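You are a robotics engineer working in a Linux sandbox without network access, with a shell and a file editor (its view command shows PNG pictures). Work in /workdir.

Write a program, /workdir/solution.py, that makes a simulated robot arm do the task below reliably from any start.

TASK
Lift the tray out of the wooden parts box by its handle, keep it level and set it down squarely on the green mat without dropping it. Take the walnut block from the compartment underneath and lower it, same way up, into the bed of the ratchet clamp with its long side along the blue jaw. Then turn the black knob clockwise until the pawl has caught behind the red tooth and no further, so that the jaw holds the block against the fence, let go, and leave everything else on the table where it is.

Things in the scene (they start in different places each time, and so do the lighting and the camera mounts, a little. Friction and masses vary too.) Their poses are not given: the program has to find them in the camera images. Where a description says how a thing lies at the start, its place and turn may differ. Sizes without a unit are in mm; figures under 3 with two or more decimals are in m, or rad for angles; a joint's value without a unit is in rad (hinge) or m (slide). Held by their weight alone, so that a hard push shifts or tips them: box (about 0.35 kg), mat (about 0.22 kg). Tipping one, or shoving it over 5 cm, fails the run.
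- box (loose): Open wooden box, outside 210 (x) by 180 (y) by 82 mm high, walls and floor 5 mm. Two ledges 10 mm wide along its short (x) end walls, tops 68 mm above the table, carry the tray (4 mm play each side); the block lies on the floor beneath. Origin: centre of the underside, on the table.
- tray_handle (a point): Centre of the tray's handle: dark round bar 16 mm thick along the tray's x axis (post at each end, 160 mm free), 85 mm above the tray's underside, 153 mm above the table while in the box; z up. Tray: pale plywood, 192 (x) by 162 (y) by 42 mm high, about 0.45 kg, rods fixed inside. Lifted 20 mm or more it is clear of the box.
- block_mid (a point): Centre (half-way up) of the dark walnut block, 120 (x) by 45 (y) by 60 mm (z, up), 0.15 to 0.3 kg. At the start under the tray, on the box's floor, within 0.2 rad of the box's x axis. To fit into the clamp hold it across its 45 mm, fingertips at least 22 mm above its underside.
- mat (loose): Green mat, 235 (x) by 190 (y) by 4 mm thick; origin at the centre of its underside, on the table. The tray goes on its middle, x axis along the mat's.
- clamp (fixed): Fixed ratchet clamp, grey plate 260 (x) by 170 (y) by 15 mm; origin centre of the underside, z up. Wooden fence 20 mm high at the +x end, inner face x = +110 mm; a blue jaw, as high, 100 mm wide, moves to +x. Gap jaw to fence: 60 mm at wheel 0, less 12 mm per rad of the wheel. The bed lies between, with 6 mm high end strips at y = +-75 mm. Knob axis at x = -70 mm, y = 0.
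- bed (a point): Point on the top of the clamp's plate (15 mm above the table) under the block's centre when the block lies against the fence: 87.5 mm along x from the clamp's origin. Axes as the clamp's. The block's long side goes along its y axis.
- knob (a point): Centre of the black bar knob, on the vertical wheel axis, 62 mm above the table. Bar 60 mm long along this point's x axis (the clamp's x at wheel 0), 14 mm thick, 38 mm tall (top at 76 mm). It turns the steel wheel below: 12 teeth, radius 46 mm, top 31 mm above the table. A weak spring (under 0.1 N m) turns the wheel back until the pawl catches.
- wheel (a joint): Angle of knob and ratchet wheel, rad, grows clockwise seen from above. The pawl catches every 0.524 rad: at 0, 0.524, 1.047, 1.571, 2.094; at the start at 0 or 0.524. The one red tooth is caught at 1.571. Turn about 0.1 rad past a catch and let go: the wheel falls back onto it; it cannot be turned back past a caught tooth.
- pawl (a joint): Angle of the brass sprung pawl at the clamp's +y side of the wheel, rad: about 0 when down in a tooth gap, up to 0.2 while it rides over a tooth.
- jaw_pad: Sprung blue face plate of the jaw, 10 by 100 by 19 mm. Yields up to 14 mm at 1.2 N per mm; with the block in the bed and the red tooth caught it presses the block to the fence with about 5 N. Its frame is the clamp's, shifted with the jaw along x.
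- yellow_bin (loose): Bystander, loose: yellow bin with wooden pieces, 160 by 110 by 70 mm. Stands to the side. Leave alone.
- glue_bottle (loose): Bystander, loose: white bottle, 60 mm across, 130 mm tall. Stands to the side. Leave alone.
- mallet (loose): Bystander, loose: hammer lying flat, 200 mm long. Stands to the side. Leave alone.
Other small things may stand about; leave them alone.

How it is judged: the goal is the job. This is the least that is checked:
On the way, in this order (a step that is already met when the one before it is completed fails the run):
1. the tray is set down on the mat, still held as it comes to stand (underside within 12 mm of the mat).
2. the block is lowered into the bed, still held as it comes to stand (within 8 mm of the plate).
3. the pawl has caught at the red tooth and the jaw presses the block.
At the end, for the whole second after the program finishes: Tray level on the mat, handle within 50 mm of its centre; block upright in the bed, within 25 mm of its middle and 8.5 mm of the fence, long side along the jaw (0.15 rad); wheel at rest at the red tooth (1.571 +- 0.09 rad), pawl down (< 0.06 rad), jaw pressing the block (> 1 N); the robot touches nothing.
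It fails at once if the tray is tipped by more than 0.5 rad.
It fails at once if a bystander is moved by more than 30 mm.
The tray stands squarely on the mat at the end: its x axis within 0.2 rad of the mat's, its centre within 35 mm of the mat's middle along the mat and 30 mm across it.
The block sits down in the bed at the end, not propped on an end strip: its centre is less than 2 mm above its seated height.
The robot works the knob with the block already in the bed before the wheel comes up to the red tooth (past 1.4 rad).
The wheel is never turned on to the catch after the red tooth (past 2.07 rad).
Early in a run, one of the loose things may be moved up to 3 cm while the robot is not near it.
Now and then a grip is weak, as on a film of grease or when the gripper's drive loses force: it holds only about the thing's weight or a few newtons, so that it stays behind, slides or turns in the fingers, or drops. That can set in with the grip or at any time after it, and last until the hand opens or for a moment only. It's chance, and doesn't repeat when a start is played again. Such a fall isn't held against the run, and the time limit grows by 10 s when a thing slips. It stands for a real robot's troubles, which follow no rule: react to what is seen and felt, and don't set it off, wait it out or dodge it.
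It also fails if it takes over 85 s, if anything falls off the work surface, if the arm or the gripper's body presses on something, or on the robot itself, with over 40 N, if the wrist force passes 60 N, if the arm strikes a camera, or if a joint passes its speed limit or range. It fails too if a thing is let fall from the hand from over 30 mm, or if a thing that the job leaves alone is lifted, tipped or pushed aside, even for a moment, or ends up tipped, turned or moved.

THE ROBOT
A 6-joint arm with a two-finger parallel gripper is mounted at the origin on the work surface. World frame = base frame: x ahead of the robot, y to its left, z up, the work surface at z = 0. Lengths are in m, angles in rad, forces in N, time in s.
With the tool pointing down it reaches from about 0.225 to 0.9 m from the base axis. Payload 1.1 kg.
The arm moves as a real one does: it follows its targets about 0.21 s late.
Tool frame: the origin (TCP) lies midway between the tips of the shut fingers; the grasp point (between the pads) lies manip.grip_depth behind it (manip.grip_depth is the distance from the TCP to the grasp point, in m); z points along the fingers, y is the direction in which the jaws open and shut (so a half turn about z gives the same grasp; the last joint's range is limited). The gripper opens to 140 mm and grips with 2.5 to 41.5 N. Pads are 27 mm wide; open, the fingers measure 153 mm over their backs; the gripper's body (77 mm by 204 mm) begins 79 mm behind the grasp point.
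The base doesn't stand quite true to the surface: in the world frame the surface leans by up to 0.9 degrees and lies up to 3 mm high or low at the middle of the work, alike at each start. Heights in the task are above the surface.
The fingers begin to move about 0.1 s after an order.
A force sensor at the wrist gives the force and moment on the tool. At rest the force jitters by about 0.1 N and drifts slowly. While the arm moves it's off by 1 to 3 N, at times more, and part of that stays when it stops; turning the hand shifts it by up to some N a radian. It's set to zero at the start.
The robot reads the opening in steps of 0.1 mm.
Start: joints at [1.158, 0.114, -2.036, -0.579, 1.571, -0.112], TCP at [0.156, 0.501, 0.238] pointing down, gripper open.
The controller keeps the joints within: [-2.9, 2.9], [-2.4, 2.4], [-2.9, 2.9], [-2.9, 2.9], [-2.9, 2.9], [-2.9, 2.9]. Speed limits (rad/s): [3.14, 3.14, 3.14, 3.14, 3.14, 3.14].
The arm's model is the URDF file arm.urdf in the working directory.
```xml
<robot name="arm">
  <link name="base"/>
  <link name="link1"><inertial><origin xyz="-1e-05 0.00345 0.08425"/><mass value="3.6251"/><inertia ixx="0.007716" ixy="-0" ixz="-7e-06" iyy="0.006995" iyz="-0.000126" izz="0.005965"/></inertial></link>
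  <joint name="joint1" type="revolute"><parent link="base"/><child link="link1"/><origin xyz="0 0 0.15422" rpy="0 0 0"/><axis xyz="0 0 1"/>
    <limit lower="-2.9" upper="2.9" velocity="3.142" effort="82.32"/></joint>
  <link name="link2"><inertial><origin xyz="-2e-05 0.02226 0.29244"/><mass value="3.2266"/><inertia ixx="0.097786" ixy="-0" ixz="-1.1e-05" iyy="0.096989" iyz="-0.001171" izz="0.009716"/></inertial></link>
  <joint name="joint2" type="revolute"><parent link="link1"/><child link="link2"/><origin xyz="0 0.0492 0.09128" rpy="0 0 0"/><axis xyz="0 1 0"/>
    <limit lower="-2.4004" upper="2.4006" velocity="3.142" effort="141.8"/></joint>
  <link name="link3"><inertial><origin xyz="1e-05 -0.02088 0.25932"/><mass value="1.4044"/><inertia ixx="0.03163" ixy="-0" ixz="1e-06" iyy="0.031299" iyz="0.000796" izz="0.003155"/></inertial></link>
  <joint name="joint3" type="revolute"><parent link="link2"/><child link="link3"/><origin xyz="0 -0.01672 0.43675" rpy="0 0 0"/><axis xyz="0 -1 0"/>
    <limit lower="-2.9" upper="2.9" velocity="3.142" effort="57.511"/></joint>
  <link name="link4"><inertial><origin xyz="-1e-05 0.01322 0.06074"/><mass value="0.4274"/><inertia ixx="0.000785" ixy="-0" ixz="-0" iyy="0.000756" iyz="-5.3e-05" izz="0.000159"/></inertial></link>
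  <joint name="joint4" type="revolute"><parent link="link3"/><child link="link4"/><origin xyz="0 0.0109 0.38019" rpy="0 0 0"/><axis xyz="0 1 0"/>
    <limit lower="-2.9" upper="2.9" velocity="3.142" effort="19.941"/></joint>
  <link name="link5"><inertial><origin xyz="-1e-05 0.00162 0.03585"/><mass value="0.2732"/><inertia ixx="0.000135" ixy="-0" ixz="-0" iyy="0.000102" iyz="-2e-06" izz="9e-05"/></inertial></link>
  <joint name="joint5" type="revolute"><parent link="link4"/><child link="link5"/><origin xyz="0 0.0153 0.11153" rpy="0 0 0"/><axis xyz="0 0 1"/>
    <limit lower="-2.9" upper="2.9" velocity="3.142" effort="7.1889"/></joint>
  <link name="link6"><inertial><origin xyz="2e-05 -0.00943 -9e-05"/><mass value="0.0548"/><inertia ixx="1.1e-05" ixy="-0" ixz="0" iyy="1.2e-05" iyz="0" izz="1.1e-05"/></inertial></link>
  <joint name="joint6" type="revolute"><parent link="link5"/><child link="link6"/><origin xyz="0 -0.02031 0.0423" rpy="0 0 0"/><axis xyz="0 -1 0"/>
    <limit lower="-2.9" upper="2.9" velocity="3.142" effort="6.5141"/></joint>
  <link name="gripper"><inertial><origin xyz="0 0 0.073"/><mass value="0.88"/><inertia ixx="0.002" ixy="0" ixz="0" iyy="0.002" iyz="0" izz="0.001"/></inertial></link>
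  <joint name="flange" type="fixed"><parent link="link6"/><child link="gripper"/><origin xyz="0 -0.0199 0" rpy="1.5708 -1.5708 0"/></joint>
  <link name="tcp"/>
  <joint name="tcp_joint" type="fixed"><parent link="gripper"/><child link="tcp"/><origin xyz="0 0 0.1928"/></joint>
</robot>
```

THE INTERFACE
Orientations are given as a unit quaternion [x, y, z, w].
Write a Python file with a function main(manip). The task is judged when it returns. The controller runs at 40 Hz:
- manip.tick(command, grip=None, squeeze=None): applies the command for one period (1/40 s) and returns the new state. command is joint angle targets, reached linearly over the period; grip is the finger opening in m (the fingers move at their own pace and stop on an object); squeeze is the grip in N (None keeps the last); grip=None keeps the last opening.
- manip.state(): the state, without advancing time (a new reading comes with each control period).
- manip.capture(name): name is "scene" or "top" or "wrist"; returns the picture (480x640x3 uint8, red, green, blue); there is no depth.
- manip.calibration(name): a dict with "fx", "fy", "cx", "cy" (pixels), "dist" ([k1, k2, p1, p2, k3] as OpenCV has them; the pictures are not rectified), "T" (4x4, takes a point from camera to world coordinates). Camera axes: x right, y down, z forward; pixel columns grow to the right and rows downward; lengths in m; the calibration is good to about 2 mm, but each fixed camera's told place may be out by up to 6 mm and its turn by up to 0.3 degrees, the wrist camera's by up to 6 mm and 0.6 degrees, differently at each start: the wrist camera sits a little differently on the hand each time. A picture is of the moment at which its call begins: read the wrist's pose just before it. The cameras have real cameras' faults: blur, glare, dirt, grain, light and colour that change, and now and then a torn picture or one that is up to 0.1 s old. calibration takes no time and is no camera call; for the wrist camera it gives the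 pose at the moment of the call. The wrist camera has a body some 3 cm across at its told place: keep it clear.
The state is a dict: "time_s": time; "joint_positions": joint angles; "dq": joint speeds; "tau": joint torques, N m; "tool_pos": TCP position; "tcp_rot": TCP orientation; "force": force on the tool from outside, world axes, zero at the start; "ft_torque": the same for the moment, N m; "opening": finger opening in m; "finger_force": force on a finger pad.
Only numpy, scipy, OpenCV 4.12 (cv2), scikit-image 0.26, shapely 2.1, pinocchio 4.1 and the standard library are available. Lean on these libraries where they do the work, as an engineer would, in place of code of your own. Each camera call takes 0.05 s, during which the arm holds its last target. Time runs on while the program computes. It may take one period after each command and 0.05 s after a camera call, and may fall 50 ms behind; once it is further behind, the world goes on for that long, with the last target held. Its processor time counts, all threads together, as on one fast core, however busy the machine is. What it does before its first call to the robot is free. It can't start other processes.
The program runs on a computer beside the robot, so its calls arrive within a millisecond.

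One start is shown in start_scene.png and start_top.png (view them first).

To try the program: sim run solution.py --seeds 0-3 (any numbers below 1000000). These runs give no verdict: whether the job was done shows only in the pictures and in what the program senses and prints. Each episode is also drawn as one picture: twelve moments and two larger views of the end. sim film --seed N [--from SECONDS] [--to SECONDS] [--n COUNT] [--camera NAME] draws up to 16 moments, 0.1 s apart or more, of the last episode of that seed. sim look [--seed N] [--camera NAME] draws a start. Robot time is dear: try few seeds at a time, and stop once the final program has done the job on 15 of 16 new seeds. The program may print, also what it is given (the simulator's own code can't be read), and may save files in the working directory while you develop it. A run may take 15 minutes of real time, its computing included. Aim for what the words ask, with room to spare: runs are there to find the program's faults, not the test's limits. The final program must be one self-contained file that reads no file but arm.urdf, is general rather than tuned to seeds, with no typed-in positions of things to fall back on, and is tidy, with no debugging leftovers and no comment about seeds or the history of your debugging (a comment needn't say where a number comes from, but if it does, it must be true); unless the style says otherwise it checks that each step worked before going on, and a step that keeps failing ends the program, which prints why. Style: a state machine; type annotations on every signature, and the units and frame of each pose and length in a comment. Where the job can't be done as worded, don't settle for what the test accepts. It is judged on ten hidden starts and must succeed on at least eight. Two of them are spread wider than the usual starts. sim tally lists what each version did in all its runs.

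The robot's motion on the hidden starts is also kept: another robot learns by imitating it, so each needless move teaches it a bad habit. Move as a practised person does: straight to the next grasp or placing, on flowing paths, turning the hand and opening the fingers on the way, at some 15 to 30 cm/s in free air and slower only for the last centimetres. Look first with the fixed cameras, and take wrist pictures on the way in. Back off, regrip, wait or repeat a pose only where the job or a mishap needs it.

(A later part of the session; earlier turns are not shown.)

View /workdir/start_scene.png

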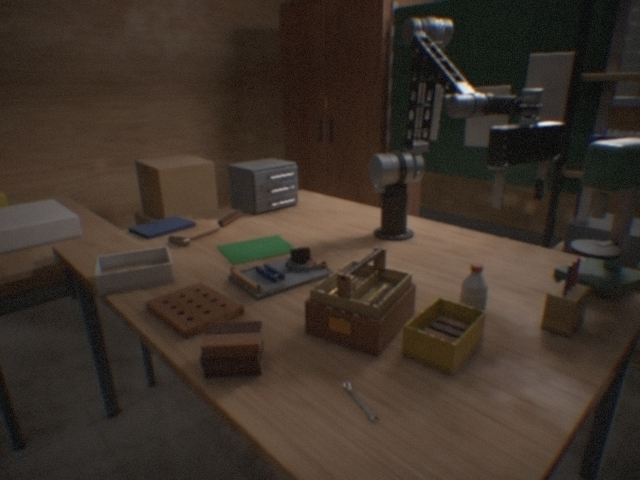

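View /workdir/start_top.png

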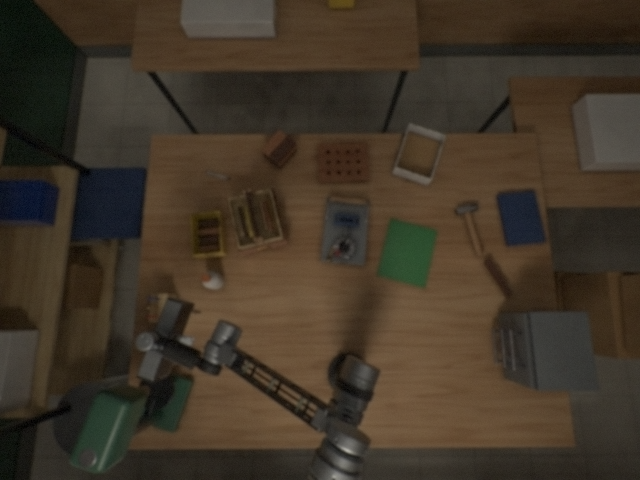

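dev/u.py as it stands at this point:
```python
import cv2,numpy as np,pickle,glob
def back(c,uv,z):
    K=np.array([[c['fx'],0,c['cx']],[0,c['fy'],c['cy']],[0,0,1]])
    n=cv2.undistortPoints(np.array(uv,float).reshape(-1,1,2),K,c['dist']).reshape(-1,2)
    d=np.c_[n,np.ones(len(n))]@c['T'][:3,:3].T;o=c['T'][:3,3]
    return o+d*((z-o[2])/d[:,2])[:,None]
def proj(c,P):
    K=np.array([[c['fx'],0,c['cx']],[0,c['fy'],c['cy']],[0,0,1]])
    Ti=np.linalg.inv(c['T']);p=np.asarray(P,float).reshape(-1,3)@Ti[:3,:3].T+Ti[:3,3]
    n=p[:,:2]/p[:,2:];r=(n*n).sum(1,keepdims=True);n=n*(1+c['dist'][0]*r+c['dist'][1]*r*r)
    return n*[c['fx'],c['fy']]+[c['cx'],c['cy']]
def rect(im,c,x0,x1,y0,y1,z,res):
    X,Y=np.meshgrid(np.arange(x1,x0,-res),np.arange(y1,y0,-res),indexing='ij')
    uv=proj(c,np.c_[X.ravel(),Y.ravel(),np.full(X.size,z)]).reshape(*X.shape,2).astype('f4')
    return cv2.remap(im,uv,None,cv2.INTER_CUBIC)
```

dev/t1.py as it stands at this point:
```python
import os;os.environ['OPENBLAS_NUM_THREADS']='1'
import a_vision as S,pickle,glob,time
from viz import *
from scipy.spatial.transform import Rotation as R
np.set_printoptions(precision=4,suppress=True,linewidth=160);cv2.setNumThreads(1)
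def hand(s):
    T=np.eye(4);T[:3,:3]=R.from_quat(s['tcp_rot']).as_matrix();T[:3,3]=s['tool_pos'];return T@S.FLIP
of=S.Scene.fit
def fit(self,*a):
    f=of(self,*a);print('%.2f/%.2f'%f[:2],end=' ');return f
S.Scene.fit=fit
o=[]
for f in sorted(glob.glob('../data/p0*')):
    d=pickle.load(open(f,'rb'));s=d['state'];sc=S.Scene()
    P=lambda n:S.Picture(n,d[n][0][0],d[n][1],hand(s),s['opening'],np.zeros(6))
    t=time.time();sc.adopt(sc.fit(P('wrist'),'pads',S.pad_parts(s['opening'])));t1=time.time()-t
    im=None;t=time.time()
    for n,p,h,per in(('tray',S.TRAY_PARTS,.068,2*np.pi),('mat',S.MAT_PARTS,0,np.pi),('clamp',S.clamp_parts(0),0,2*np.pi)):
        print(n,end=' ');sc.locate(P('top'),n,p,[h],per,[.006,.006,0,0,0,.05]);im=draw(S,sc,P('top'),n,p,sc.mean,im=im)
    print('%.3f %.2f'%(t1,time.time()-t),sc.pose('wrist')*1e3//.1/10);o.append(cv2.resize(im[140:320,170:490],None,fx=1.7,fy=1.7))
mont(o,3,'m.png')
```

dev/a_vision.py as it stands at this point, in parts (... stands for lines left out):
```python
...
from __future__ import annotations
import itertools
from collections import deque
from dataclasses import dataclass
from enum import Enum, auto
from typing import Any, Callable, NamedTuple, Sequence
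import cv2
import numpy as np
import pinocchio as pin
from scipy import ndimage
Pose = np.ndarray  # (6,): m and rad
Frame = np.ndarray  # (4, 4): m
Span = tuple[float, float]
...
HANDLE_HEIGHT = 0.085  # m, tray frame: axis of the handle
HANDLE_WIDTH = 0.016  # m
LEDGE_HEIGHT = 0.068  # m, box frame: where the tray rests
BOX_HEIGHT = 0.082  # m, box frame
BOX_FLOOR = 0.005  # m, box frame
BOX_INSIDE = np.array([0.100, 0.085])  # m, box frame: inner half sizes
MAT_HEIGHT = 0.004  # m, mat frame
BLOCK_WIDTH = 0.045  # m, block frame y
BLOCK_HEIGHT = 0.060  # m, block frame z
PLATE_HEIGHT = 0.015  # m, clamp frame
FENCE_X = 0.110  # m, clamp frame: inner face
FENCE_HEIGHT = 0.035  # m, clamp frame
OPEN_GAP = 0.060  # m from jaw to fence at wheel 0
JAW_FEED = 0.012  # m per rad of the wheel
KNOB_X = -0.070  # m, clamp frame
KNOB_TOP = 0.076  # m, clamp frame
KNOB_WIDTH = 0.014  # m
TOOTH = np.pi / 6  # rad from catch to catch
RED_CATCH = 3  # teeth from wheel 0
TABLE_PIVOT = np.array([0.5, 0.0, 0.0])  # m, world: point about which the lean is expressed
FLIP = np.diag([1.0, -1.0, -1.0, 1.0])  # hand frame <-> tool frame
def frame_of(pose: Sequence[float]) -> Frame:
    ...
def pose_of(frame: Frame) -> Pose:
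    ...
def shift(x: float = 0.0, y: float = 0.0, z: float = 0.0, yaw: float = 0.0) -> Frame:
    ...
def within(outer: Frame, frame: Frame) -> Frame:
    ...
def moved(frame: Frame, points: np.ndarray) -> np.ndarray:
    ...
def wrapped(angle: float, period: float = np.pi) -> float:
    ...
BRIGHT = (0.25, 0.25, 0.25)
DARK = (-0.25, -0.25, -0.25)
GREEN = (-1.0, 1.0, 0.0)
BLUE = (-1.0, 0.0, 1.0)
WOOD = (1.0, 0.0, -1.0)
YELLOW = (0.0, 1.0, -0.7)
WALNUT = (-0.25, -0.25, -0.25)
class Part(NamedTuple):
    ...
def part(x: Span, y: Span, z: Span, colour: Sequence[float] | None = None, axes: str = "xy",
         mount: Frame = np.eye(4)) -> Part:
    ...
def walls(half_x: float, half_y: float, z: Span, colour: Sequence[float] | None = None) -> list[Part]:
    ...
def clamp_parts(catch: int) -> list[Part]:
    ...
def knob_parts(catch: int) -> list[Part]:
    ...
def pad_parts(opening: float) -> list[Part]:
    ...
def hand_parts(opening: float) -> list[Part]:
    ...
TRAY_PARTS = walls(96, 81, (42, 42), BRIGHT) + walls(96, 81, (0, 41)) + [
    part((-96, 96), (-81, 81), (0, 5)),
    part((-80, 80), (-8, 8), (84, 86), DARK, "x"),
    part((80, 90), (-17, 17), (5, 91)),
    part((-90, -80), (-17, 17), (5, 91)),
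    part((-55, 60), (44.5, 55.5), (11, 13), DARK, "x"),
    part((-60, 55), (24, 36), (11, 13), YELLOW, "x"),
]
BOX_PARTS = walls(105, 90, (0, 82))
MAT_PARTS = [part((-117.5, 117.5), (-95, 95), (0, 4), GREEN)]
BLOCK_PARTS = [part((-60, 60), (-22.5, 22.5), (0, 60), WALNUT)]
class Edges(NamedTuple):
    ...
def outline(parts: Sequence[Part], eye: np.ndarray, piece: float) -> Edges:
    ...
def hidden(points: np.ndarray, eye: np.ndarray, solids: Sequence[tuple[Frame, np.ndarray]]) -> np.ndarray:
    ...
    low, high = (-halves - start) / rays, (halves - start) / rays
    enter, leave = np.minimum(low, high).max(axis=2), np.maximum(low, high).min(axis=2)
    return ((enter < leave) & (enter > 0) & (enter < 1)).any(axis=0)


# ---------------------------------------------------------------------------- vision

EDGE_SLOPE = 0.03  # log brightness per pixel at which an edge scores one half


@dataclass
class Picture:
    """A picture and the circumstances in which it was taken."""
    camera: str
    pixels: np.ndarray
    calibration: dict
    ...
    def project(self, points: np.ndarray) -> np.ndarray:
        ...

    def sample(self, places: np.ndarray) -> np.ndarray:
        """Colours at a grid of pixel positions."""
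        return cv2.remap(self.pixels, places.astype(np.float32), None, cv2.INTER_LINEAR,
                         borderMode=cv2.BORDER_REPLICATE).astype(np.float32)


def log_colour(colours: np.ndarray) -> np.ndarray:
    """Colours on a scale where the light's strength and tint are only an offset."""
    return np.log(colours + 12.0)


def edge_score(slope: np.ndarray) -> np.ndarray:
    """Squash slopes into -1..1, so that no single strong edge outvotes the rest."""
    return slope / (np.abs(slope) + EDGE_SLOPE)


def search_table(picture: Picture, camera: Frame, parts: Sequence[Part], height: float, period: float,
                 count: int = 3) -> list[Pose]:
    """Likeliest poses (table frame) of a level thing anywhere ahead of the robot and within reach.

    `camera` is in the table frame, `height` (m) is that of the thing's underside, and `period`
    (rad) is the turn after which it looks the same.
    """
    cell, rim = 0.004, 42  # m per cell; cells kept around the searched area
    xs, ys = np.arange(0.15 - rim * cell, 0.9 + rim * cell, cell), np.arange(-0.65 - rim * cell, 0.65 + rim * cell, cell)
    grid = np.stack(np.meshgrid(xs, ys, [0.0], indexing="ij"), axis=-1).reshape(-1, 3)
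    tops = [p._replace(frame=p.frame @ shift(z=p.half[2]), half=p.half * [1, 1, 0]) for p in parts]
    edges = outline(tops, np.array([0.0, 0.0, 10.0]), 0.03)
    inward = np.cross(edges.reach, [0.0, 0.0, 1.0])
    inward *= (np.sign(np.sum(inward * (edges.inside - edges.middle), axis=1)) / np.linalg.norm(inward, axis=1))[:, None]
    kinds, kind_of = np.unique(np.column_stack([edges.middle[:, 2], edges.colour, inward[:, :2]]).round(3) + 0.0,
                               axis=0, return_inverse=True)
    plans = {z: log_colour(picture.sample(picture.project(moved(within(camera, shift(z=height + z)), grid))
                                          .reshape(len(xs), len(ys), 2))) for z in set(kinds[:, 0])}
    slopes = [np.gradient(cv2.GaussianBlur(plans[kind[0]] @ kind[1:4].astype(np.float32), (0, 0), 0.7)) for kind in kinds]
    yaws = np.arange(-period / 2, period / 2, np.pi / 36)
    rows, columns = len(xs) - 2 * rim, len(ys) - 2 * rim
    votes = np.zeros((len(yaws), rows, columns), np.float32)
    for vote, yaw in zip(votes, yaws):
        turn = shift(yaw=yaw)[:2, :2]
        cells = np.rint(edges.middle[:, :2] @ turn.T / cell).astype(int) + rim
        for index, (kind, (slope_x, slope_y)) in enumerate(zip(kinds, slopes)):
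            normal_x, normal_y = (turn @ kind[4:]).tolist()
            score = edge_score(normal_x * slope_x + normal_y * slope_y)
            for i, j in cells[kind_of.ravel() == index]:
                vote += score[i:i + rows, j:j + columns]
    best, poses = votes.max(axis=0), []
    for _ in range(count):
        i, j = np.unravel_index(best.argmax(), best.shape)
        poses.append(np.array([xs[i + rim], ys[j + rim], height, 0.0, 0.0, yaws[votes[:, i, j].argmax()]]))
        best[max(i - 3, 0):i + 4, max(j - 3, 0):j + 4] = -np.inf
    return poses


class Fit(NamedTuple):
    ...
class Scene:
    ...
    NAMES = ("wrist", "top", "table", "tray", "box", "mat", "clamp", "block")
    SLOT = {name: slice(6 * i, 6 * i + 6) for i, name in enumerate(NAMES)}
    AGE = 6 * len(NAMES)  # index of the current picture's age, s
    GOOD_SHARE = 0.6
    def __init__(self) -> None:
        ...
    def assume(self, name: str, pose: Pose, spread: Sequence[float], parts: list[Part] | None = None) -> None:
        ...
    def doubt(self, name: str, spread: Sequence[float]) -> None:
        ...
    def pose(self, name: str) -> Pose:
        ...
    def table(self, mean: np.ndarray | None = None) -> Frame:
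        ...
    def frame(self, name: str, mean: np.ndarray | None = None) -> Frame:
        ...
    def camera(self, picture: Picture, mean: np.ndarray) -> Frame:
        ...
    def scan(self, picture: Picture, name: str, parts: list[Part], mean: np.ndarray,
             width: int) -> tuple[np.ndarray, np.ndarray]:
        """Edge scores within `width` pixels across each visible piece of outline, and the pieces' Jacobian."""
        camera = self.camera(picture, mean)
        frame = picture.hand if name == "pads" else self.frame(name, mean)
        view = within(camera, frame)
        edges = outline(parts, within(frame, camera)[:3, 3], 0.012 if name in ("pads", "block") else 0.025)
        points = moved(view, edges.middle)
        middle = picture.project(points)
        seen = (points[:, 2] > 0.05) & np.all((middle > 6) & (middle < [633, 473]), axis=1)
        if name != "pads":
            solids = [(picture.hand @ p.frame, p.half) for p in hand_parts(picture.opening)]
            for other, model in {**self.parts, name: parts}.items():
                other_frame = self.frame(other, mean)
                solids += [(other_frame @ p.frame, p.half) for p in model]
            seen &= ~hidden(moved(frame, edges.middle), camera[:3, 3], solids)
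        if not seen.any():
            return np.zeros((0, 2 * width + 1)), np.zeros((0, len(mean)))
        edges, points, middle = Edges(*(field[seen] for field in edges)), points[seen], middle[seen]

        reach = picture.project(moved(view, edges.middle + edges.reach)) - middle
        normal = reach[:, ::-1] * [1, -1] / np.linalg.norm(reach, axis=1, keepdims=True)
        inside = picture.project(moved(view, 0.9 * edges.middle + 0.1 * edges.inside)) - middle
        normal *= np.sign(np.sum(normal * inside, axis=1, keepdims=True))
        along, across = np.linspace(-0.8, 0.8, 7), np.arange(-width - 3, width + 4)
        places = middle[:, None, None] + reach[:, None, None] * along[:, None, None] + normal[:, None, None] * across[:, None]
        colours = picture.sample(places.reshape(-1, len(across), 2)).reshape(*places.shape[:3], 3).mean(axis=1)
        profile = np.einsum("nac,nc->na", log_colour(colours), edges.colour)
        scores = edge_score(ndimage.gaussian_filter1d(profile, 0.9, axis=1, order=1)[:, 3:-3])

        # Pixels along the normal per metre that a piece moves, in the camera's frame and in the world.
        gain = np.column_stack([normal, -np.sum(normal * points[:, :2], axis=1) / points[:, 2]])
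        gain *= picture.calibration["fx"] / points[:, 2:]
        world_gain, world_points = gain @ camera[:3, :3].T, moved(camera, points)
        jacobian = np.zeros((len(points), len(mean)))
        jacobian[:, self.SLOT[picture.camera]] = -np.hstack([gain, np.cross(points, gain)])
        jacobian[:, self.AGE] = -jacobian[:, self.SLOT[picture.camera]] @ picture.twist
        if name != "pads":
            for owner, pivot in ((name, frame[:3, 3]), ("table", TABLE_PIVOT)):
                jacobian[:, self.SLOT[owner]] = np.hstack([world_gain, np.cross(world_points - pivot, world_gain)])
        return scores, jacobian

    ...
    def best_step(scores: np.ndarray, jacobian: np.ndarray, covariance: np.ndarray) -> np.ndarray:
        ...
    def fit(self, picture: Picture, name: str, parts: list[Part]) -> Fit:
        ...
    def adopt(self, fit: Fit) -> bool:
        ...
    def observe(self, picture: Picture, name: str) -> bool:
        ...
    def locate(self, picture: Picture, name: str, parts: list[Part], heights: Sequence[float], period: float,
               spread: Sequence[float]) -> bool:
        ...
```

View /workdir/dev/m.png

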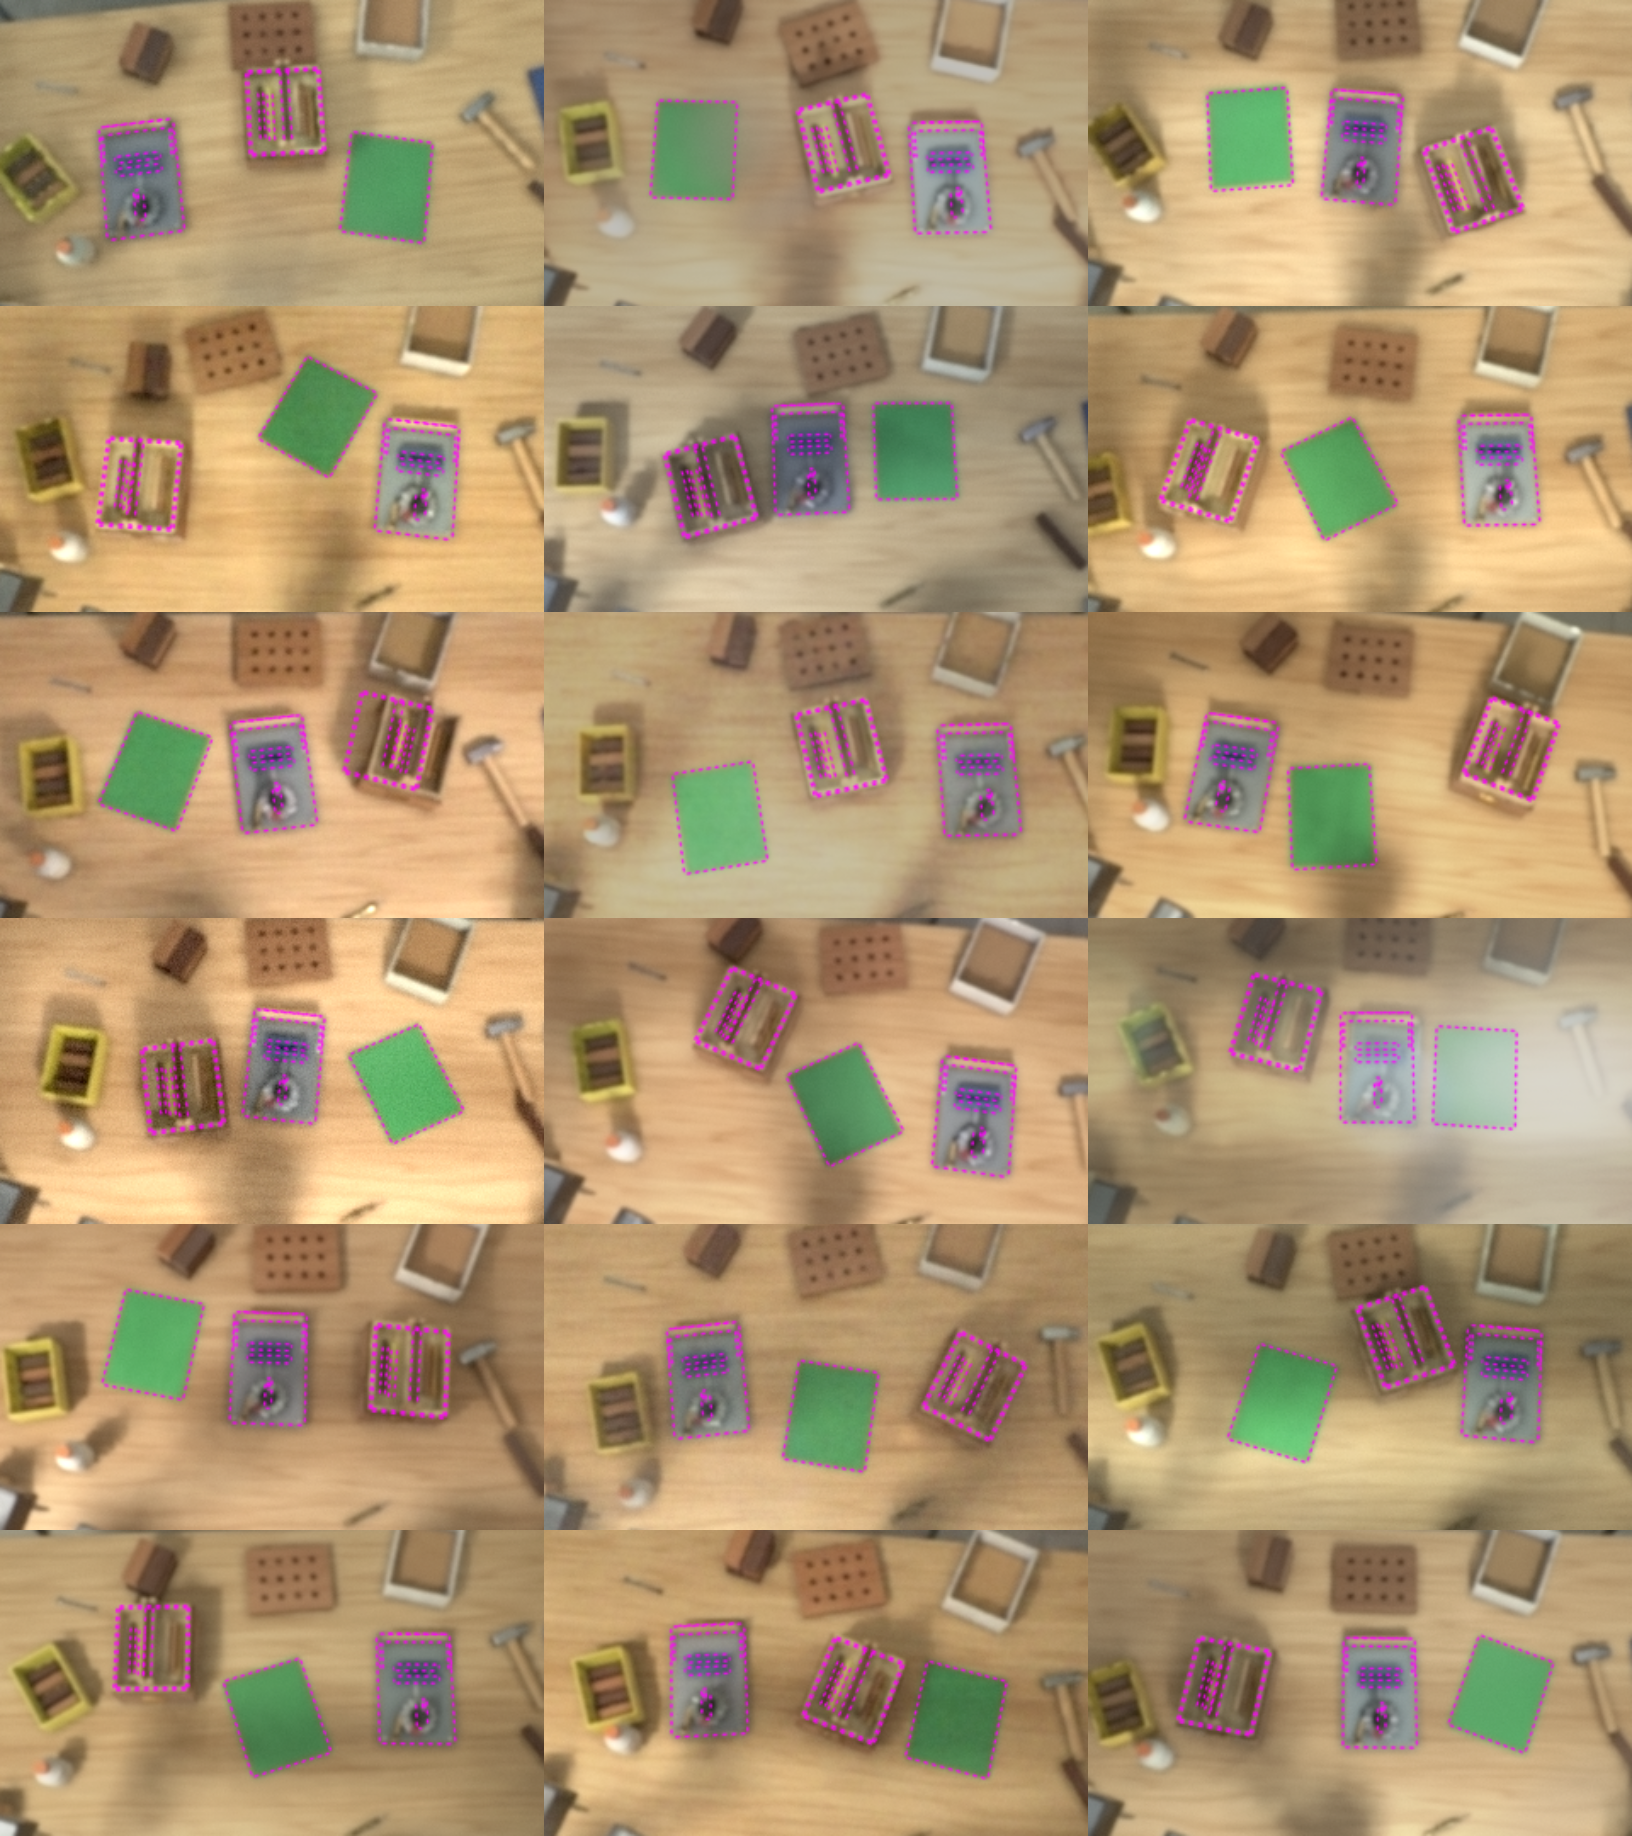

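```bash
cd /workdir/dev; cat > t2.py <<'E'
exec(open('t1.py').read().split('of=S.Scene')[0])
from u import rect
o=[];o2=[]
for f in sorted(glob.glob('../data/p0*'))[:12]:
    d=pickle.load(open(f,'rb'));s=d['state'];sc=S.Scene()
    P=lambda n:S.Picture(n,d[n][0][0],d[n][1],hand(s),s['opening'],np.zeros(6))
    ft=sc.fit(P('wrist'),'pads',S.pad_parts(s['opening']));im=draw(S,sc,P('wrist'),'pads',S.pad_parts(s['opening']),ft.mean)
    o.append(cv2.resize(np.hstack([im[255:450,0:140],im[255:450,410:550]]),None,fx=2,fy=2,interpolation=cv2.INTER_CUBIC))
    sc.locate(P('top'),'mat',S.MAT_PARTS,[0],np.pi,[.006,.006,0,0,0,.05])
    s_,J=sc.scan(P('top'),'mat',S.MAT_PARTS,sc.mean,6);print(s_.argmax(1)-6)
mont(o[:6],3,'m.png')
sh,log=pickle.load(open('../data/p1.pkl','rb'));sc=S.Scene()
Ps=[S.Picture(n,im,c,hand(s),s['opening'],np.zeros(6)) for n,im,c,s in sh]
sc.GOOD_SHARE=.4
for n,p,h,per in(('tray',S.TRAY_PARTS,.068,2*np.pi),('mat',S.MAT_PARTS,0,np.pi),('clamp',S.clamp_parts(0),0,2*np.pi)):sc.locate(Ps[0],n,p,[h],per,[.006,.006,0,0,0,.05]);sc.doubt(n,[.01,.01,0,0,0,.05])
o=[]
for i,n in((3,'mat'),(4,'mat'),(6,'mat'),(9,'clamp'),(12,'clamp'),(9,'tray')):
    if n=='tray':sc.mean[sc.SLOT[n]][[0,1,5]]=.4,-.06,-.05
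    ft=sc.fit(Ps[i],n,sc.parts[n]);sc.adopt(ft);print(n,ft[:2],sc.pose('wrist'),sc.pose('table'),sc.pose(n));o.append(draw(S,sc,Ps[i],n,sc.parts[n],ft.mean))
    s_,J=sc.scan(Ps[i],n,sc.parts[n],sc.mean,6);print(s_.argmax(1)-6)
mont(o,3,'m2.png')
E
python t2.py
```

View /workdir/dev/m.png

View /workdir/dev/m2.png

```text
[1 1 1 1 1 1 0 1 0 1 1 1 1 1 2 1 1 2 1 1 1 1 1 1 2 2 1 1 1 1 1 1 1 0]
[2 2 1 1 1 1 1 1 1 0 0 0 0 0 0 0 0 1 0 0 1 1 1 1 1 1 1 1 0 1 1 1 1 1]
[1 1 1 2 2 2 2 2 2 1 1 1 1 1 0 0 0 0 1 2 1 1 1 1 1 1 0 1 1 1 1 1 1 1]
[2 2 2 2 2 1 1 1 1 1 1 1 1 1 1 1 1 1 1 1 1 1 1 1 1 1 1 1 1 1 1 1 1 1]
[0 0 0 1 1 1 1 1 1 2 2 1 2 1 1 1 1 1 2 1 1 1 1 1 1 1 0 0 1 0 1 1 1 1]
[2 2 1 1 1 1 0 0 0 0 0 1 1 1 1 1 2 2 0 1 1 1 1 2 2 2 2 1 1 1 1 1 0 0]
[2 2 2 2 2 2 2 2 2 0 0 0 0 0 0 0 0 0 1 1 1 1 1 1 1 1 1 1 1 1 1 1 1 1]
[0 0 1 1 1 1 1 1 2 2 2 2 2 1 1 0 0 0 2 1 1 1 1 1 0 0 0 1 1 1 1 1 1 1]
[ 2  2  2  1  1  1  1  1  1  0  0  0  1  1  1  1  1  1 -1  0  0  0  0  0  1  1  2  2  2  2  2  2  2  1]
[1 1 1 1 1 1 1 1 1 0 1 0 0 0 0 0 0 0 1 1 1 1 1 1 1 1 0 0 0 0 1 0 0 0]
[2 2 2 2 2 1 1 1 1 0 0 0 1 1 1 1 2 2 1 1 1 1 1 2 2 2 2 1 1 1 1 1 1 1]
[1 1 1 0 0 1 0 1 1 1 1 1 1 0 0 0 0 0 0 0 0 0 0 0 0 0 0 0 1 1 0 1 1 1]
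mat (1.0, 0.7746614282711328) [ 0.     -0.0014 -0.0003  0.0023 -0.     -0.0001] [ 0.      0.     -0.0005 -0.0001 -0.0006  0.    ] [ 0.5484  0.3335  0.      0.      0.     -0.0041]
[1 0 0 0 0 0 0 0 0 0 0 0 0 0 0 0 0 0 0 0 0 0 0 0 0 0 0]
mat (0.5, 0.3654549213627981) [ 0.0022 -0.0007 -0.0003  0.0015  0.0047 -0.0014] [-0.      0.     -0.0005  0.0003 -0.0005  0.    ] [ 0.5495  0.3293  0.      0.      0.     -0.0022]
[-6 -5 -1 -3 -2  2 -6 -3 -6 -5 -4 -6 -6 -6  0  0  0  0  1  0 -1 -1 -1 -1 -1 -1 -1  1]
mat (1.0, 0.7679300943281204) [ 0.0078 -0.0084 -0.0017  0.0108  0.0127  0.0067] [-0.      0.     -0.0004 -0.0001 -0.0033 -0.    ] [ 0.5643  0.3244  0.      0.      0.     -0.0079]
[ 0  0  0  0  0  0  0 -1 -1  1  1  1  0  0  0  0  0  0  1  0  0 -1 -1  0  0  0  0  0  0  0  0  0  0  0]
clamp (0.639344262295082, 0.4469652014058376) [ 0.0082 -0.0087 -0.0001  0.011   0.0118  0.0064] [-0.      0.      0.0002 -0.0064 -0.0011  0.    ] [ 0.4992 -0.2746  0.      0.      0.      0.0507]
[-2  1  5  6 -4  3  3  3  3  3 -1 -1  0 -2  0 -1 -1  0  0  0  6  6  6  6  6  0  0 -6 -6  0  0  0 -1 -1 -1  1 -1 -1 -1  0 -3 -3 -3  2  1  1  1  1  2  3  2  3  3
  1 -3  6 -1  0 -1  0  1]
clamp (0.4406779661016949, 0.32073401003068763) [ 0.0078 -0.0089  0.0009  0.0114  0.0137  0.0035] [-0.      0.      0.0007 -0.0109  0.0013  0.    ] [ 0.5    -0.2729  0.      0.      0.      0.0481]
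[ 2  2  2  3  3  3  4  5  2  1  0  0 -1 -2 -2 -2  0  1  0  0  0  0 -1  3  4 -3 -4  3 -3  3 -4 -1 -2 -3 -3 -2 -1 -1  0  3 -3  2  0  6  6 -2 -2 -1 -1  3  4 -1 -1
  6  1  2 -2  0  2]
tray (0.8947368421052632, 0.6525310195248051) [ 0.0074 -0.0088  0.0011  0.0117  0.0146  0.0037] [-0.      0.      0.0007 -0.0112  0.0016  0.    ] [ 0.4058 -0.075   0.068   0.      0.     -0.0653]
[ 0 -1 -2 -2  0  0  1  1 -1  0  0  0  0  0  0 -1 -1 -1 -1 -2  0  0  0 -5  0  0  0  0  0  0  0  0  1  1  1  1  0  0  0  0  0  0  0  0  0  0  0 -3 -2 -2 -2 -2 -2
  0  0  0  0]
```

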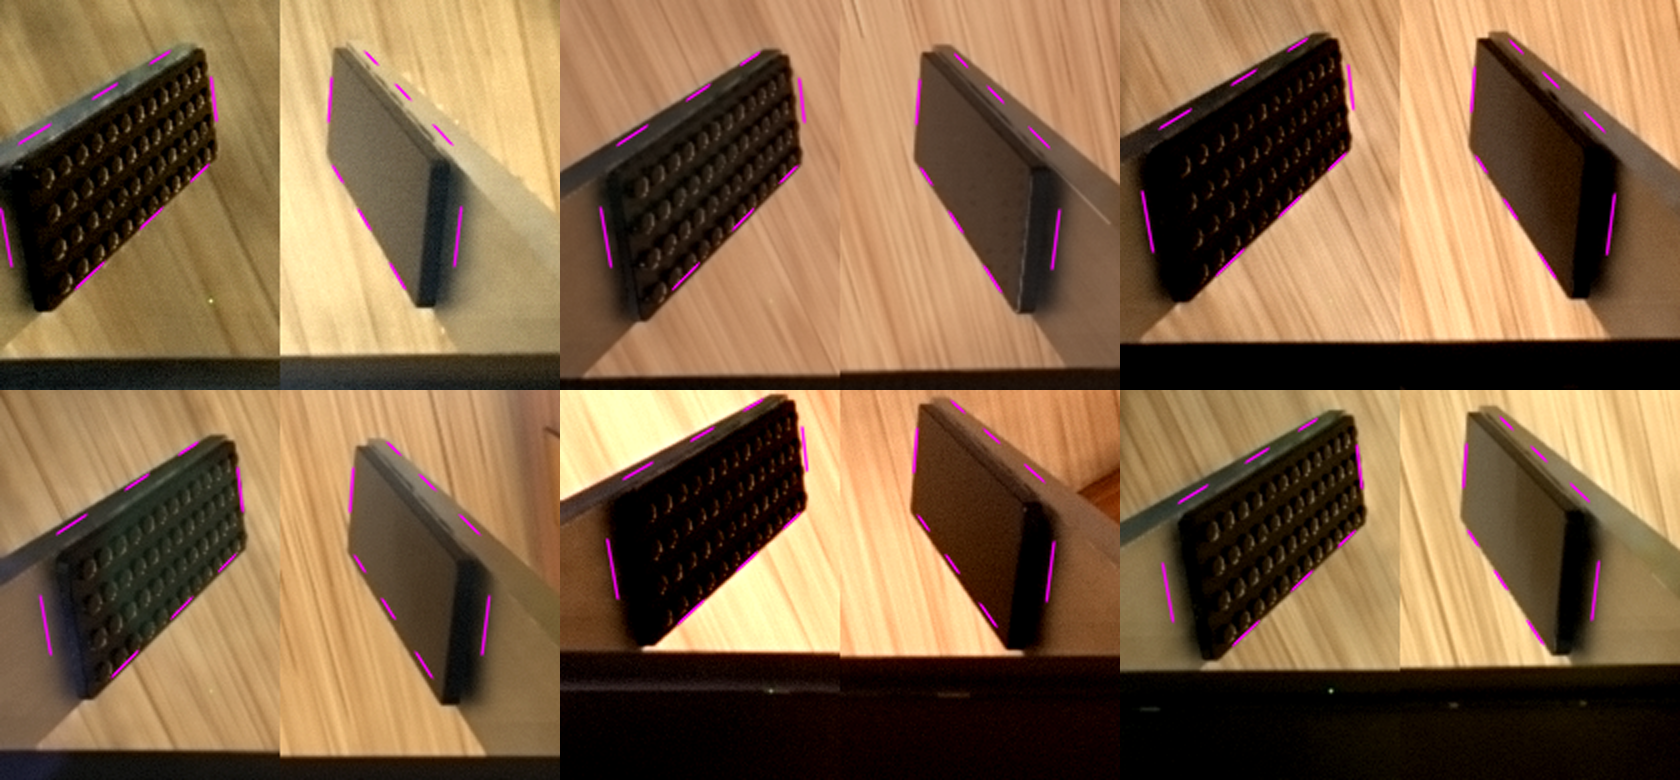

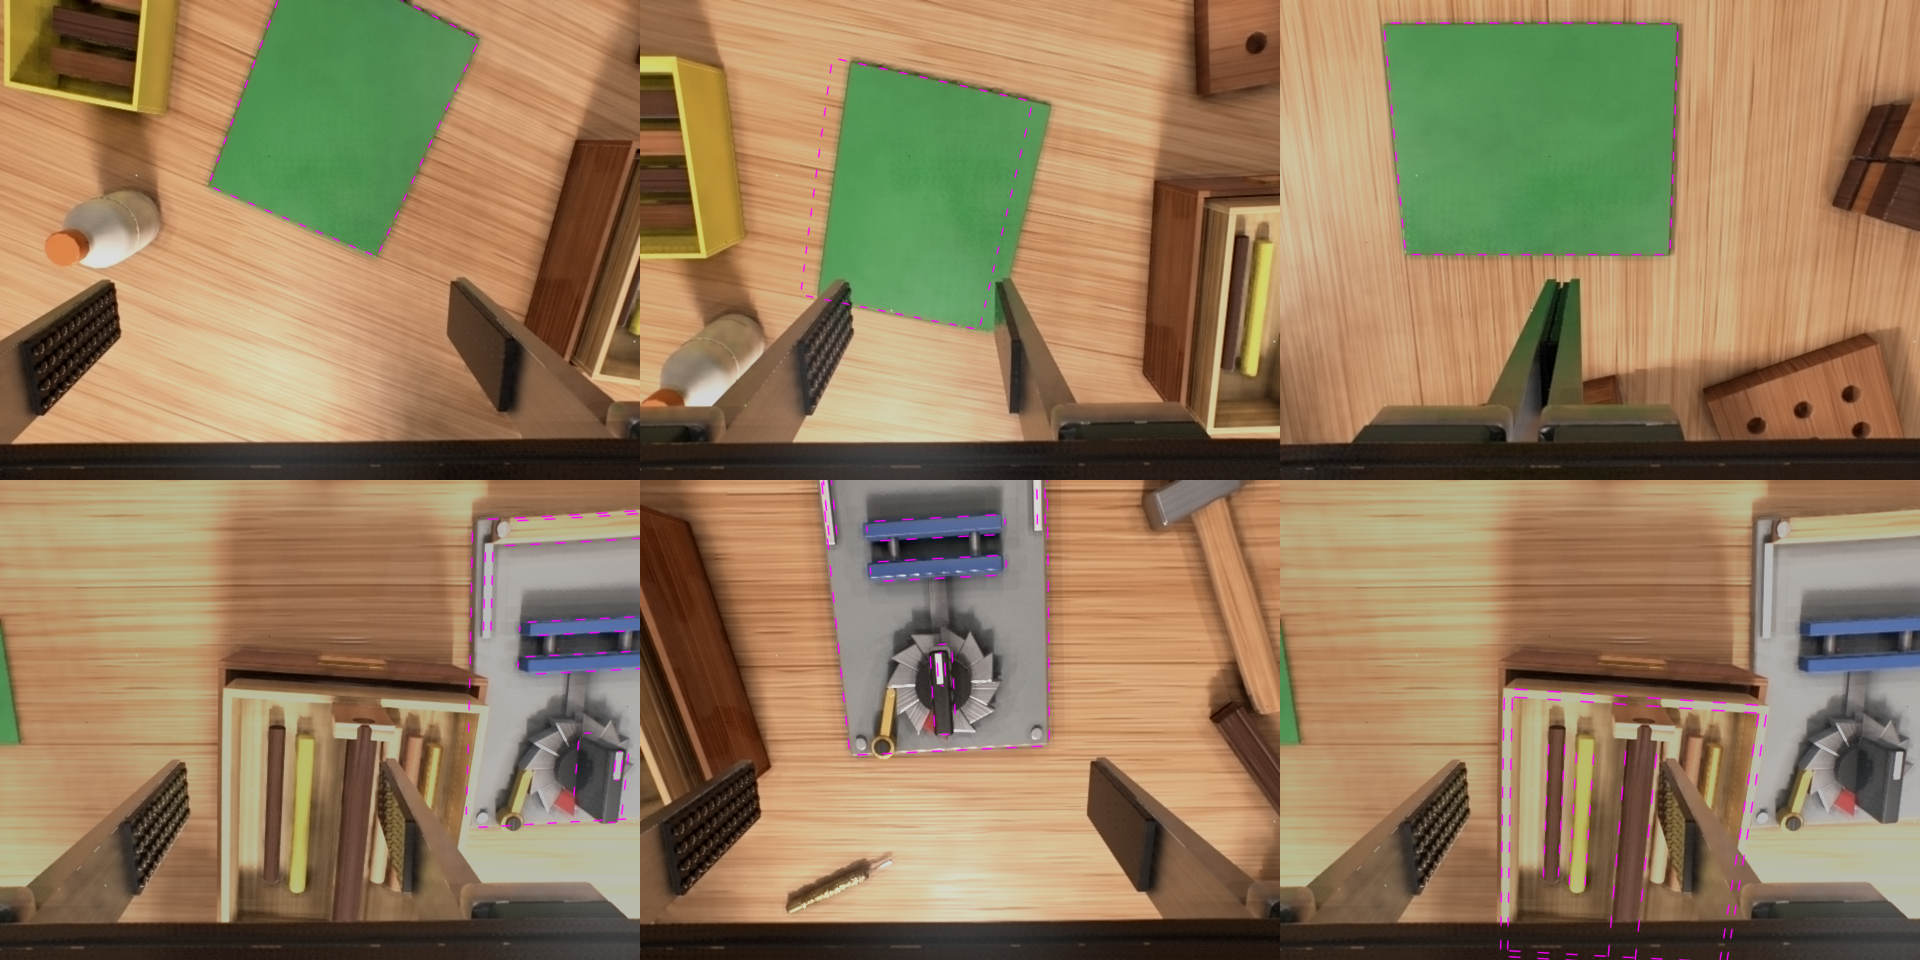

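```bash
cd /workdir/dev; python - <<'E'
s=open('a_vision.py').read()
s=s.replace('''        profile = np.einsum("nac,nc->na", log_colour(colours), edges.colour)
        scores = edge_score(ndimage.gaussian_filter1d(profile, 0.9, axis=1, order=1)[:, 3:-3])
''','''        slopes = ndimage.gaussian_filter1d(colours, 0.9, axis=1, order=1)
        slopes /= ndimage.uniform_filter1d(colours, 21, axis=1) + BLACK_LEVEL
        scores = edge_score(np.einsum("nac,nc->na", slopes[:, 3:-3], edges.colour))
''')
s=s.replace('''def log_colour(colours: np.ndarray) -> np.ndarray:
    """Colours on a scale where the light's strength and tint are only an offset."""
    return np.log(colours + 12.0)


''','')
s=s.replace('''    plans = {z: log_colour(picture.sample(picture.project(moved(within(camera, shift(z=height + z)), grid))
                                          .reshape(len(xs), len(ys), 2))) for z in set(kinds[:, 0])}
''','''    plans = {}  # height in the thing's frame -> the picture as a plan view at that height
    for z in set(kinds[:, 0]):
        places = picture.project(moved(within(camera, shift(z=height + z)), grid))
        plans[z] = np.log(picture.sample(places.reshape(len(xs), len(ys), 2)) + BLACK_LEVEL)
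''')
s=s.replace("scores one half\n","scores one half\nBLACK_LEVEL = 12.0  # grey levels added so that grain in the dark does not count as contrast\n")
open('a_vision.py','w').write(s)
E
cat > b_arm.py <<'E'


# ---------------------------------------------------------------------------- motion

PERIOD = 0.025  # s
LAG = 0.21  # s by which the arm trails its targets
SPEED = 0.28  # m/s in free air
TURN_SPEED = 1.4  # rad/s
RAMP = 0.35  # s to get up to speed
JOINT_STEP = 2.4 * PERIOD  # rad: the most a joint's target moves per period
JOINT_RANGE = np.array([2.85, 2.35, 2.85, 2.85, 2.85, 2.85])  # rad
FORCE_LIMIT = 35.0  # N at the wrist at which any move is broken off
UP = np.array([0.0, 0.0, 1.0, 0.0, 0.0, 0.0])  # a pose's height component


class Mishap(Exception):
    """A step did not work."""


class Stroke(NamedTuple):
    """A smooth change of the hand's pose. Strokes that overlap in time add up to a rounded path."""
    change: Pose  # world
    start: float  # s
    duration: float  # s

    def done(self, time: float) -> float:
        """The fraction covered by `time` (s): steady speed between two cosine ramps."""
        ramp = min(RAMP, self.duration / 2)
        elapsed = min(max(time - self.start, 0.0), self.duration)
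        part_time = min(elapsed, self.duration - elapsed)
        way = part_time - ramp / 2 if part_time > ramp else (part_time - ramp / np.pi * np.sin(np.pi * part_time / ramp)) / 2
        fraction = way / (self.duration - ramp)
        return fraction if elapsed < self.duration / 2 else 1 - fraction

    def time_at(self, fraction: float) -> float:
        """The time (s) at which the given fraction is covered."""
        times = self.start + np.linspace(0.0, self.duration, 30)
        return float(np.interp(fraction, [self.done(time) for time in times], times))


def stroke_time(change: Pose, speed: float = SPEED) -> float:
    """How long (s) a change of pose takes at a top speed (m/s)."""
    steady = max(np.linalg.norm(change[:3]) / speed, np.linalg.norm(change[3:]) / TURN_SPEED)
    return steady + RAMP if steady > RAMP else max(2 * np.sqrt(steady * RAMP), 0.2)


class Arm:
    """Moves the hand along blended strokes and reads the sensors."""

    def __init__(self, manip: Any) -> None:
        self.model = pin.buildModelFromUrdf("arm.urdf")
        self.data = self.model.createData()
        self.tcp = self.model.getFrameId("tcp")
        self.manip = manip
        self.state = manip.state()
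        self.joints = np.array(self.state["joint_positions"])  # rad, the last targets
        self.origin = pose_of(self.hand)  # world: the pose to which the strokes are added
        self.strokes: list[Stroke] = []
        self.opening = self.state["opening"]  # m, as ordered
        self.squeeze = 20.0  # N, as ordered
        self.trail = deque([(self.time, self.hand)], maxlen=4)  # recent (s, hand frame in the world)
        self.forces = deque([np.array(self.state["force"])], maxlen=12)  # N, world

    @property
    def time(self) -> float:
        """Robot time, s."""
        return self.state["time_s"]

    @property
    def hand(self) -> Frame:
        """The measured hand frame in the world."""
        return pin.XYZQUATToSE3(np.r_[self.state["tool_pos"], self.state["tcp_rot"]]).homogeneous @ FLIP

    @property
    def goal(self) -> Pose:
        """Where the present strokes end, world."""
        return self.origin + sum(stroke.change for stroke in self.strokes)

    @property
    def end_time(self) -> float:
        """When the present strokes end, s."""
        return max([self.time] + [stroke.start + stroke.duration for stroke in self.strokes])

    def target(self, time: float) -> Pose:
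        """The hand's ordered pose (world) at a time (s)."""
        return self.origin + sum(stroke.change * stroke.done(time) for stroke in self.strokes)

    def push(self, change: Pose, duration: float | None = None, start: float | None = None) -> Stroke:
        """Add a stroke (world); by default it starts now and goes at the free-air speed."""
        self.strokes.append(Stroke(change, self.time if start is None else start, duration or stroke_time(change)))
        return self.strokes[-1]

    def halt(self) -> None:
        """Drop all strokes and stay where the hand is now."""
        yaw = self.target(self.time)[5]
        self.origin, self.strokes = pose_of(self.hand), []
        self.origin[5] = yaw + wrapped(self.origin[5] - yaw, 2 * np.pi)

    def brake(self) -> None:
        """Drop all strokes and run out at the last target."""
        self.origin, self.strokes = self.target(self.time), []

    def solve(self, pose: Pose) -> np.ndarray:
        """Joint angles (rad) for a hand pose (world) close to the last one."""
        goal, joints = pin.SE3(frame_of(pose) @ FLIP), self.joints
        for _ in range(3):
            pin.framesForwardKinematics(self.model, self.data, joints)
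            error = pin.log6(self.data.oMf[self.tcp].actInv(goal)).vector
            jacobian = pin.computeFrameJacobian(self.model, self.data, joints, self.tcp)
            joints = joints + jacobian.T @ np.linalg.solve(jacobian @ jacobian.T + 1e-5 * np.eye(6), error)
        return np.clip(joints, -JOINT_RANGE, JOINT_RANGE)

    def tick(self) -> None:
        """Run one control period."""
        self.state = self.manip.state()
        step = self.solve(self.target(self.time + PERIOD)) - self.joints
        self.joints = self.joints + step / max(1.0, np.abs(step).max() / JOINT_STEP)
        self.state = self.manip.tick(self.joints, grip=self.opening, squeeze=self.squeeze)
        self.trail.append((self.time, self.hand))
        self.forces.append(np.array(self.state["force"]))
        self.origin = self.origin + sum(s.change for s in self.strokes if s.start + s.duration <= self.time)
        self.strokes = [s for s in self.strokes if s.start + s.duration > self.time]

    def picture(self, camera: str) -> Picture:
        """Take a picture."""
        self.state = self.manip.state()
        calibration, hand, twist = self.manip.calibration(camera), self.hand, np.zeros(6)
        then, earlier_hand = self.trail[0]
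        if camera == "wrist" and self.time > then:
            earlier_camera = earlier_hand @ within(hand, calibration["T"])
            twist = -pose_of(within(calibration["T"], earlier_camera)) / (self.time - then)
        return Picture(camera, self.manip.capture(camera), calibration, hand, self.state["opening"], twist)
E
cat > cal_main.py <<'E'
import pickle,time
def main(manip):
    cv2.setNumThreads(1)
    a=Arm(manip);sc=Scene();ps=[a.picture('wrist'),a.picture('top')];sc.GOOD_SHARE=.45
    assert sc.locate(ps[1],'clamp',clamp_parts(0),[0],2*np.pi,[.006,.006,0,0,0,.05])
    c=sc.pose('clamp');a.tick();print(a.time,c)
    for dx,dy,z,rx,ry,yaw in [(0,-.04,.22,0,0,1.57),(-.06,0,.2,0,0,0),(0,.04,.2,0,0,-1.5),(0,.03,.32,0,0,-1.5),(-.08,0,.3,0,-.25,0),(-.03,0.04,.21,-.25,0,0),(0.04,-.04,.2,0,0,2.3)]:
        a.push(np.array([c[0]+dx,c[1]+dy,z,rx,ry,yaw])-a.goal);t=a.end_time+.5
        while a.time<t:a.tick()
        ps.append(a.picture('wrist'))
    pickle.dump((c,[vars(p) for p in ps]),open('/workdir/data/cal_%d.pkl'%time.time_ns(),'wb'))
E
cat a_vision.py b_arm.py cal_main.py > cal.py; cd ..; sim run dev/cal.py --seeds 2-4
```

```text
seed 2: ran (16.89 s, 0.54 s of it while the program computed)
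  peaks (forces smoothed over 0.04 s; joint_speed as a share of its limit): {'wrist_N': 1.11, 'joint_speed': 0.5}
  printed:
    0.6667 [ 0.50033416 -0.25532036  0.          0.          0.         -0.13008624]
seed 3: ran (15.95 s, 0.42 s of it while the program computed)
  peaks (forces smoothed over 0.04 s; joint_speed as a share of its limit): {'wrist_N': 1.09, 'joint_speed': 0.49}
  printed:
    0.55 [ 0.53473548  0.03700511  0.          0.          0.         -0.06740244]
seed 4: ran (16.74 s, 0.24 s of it while the program computed)
  peaks (forces smoothed over 0.04 s; joint_speed as a share of its limit): {'wrist_N': 1.1, 'joint_speed': 0.49}
  printed:
    0.3667 [ 0.53338912 -0.28435689  0.          0.          0.         -0.0362081 ]
seed 2 drawn, picture: /workdir/pics/film_22_2.png
seed 3 drawn, picture: /workdir/pics/film_22_3.png
seed 4 drawn, picture: /workdir/pics/film_22_4.png
3 run
```

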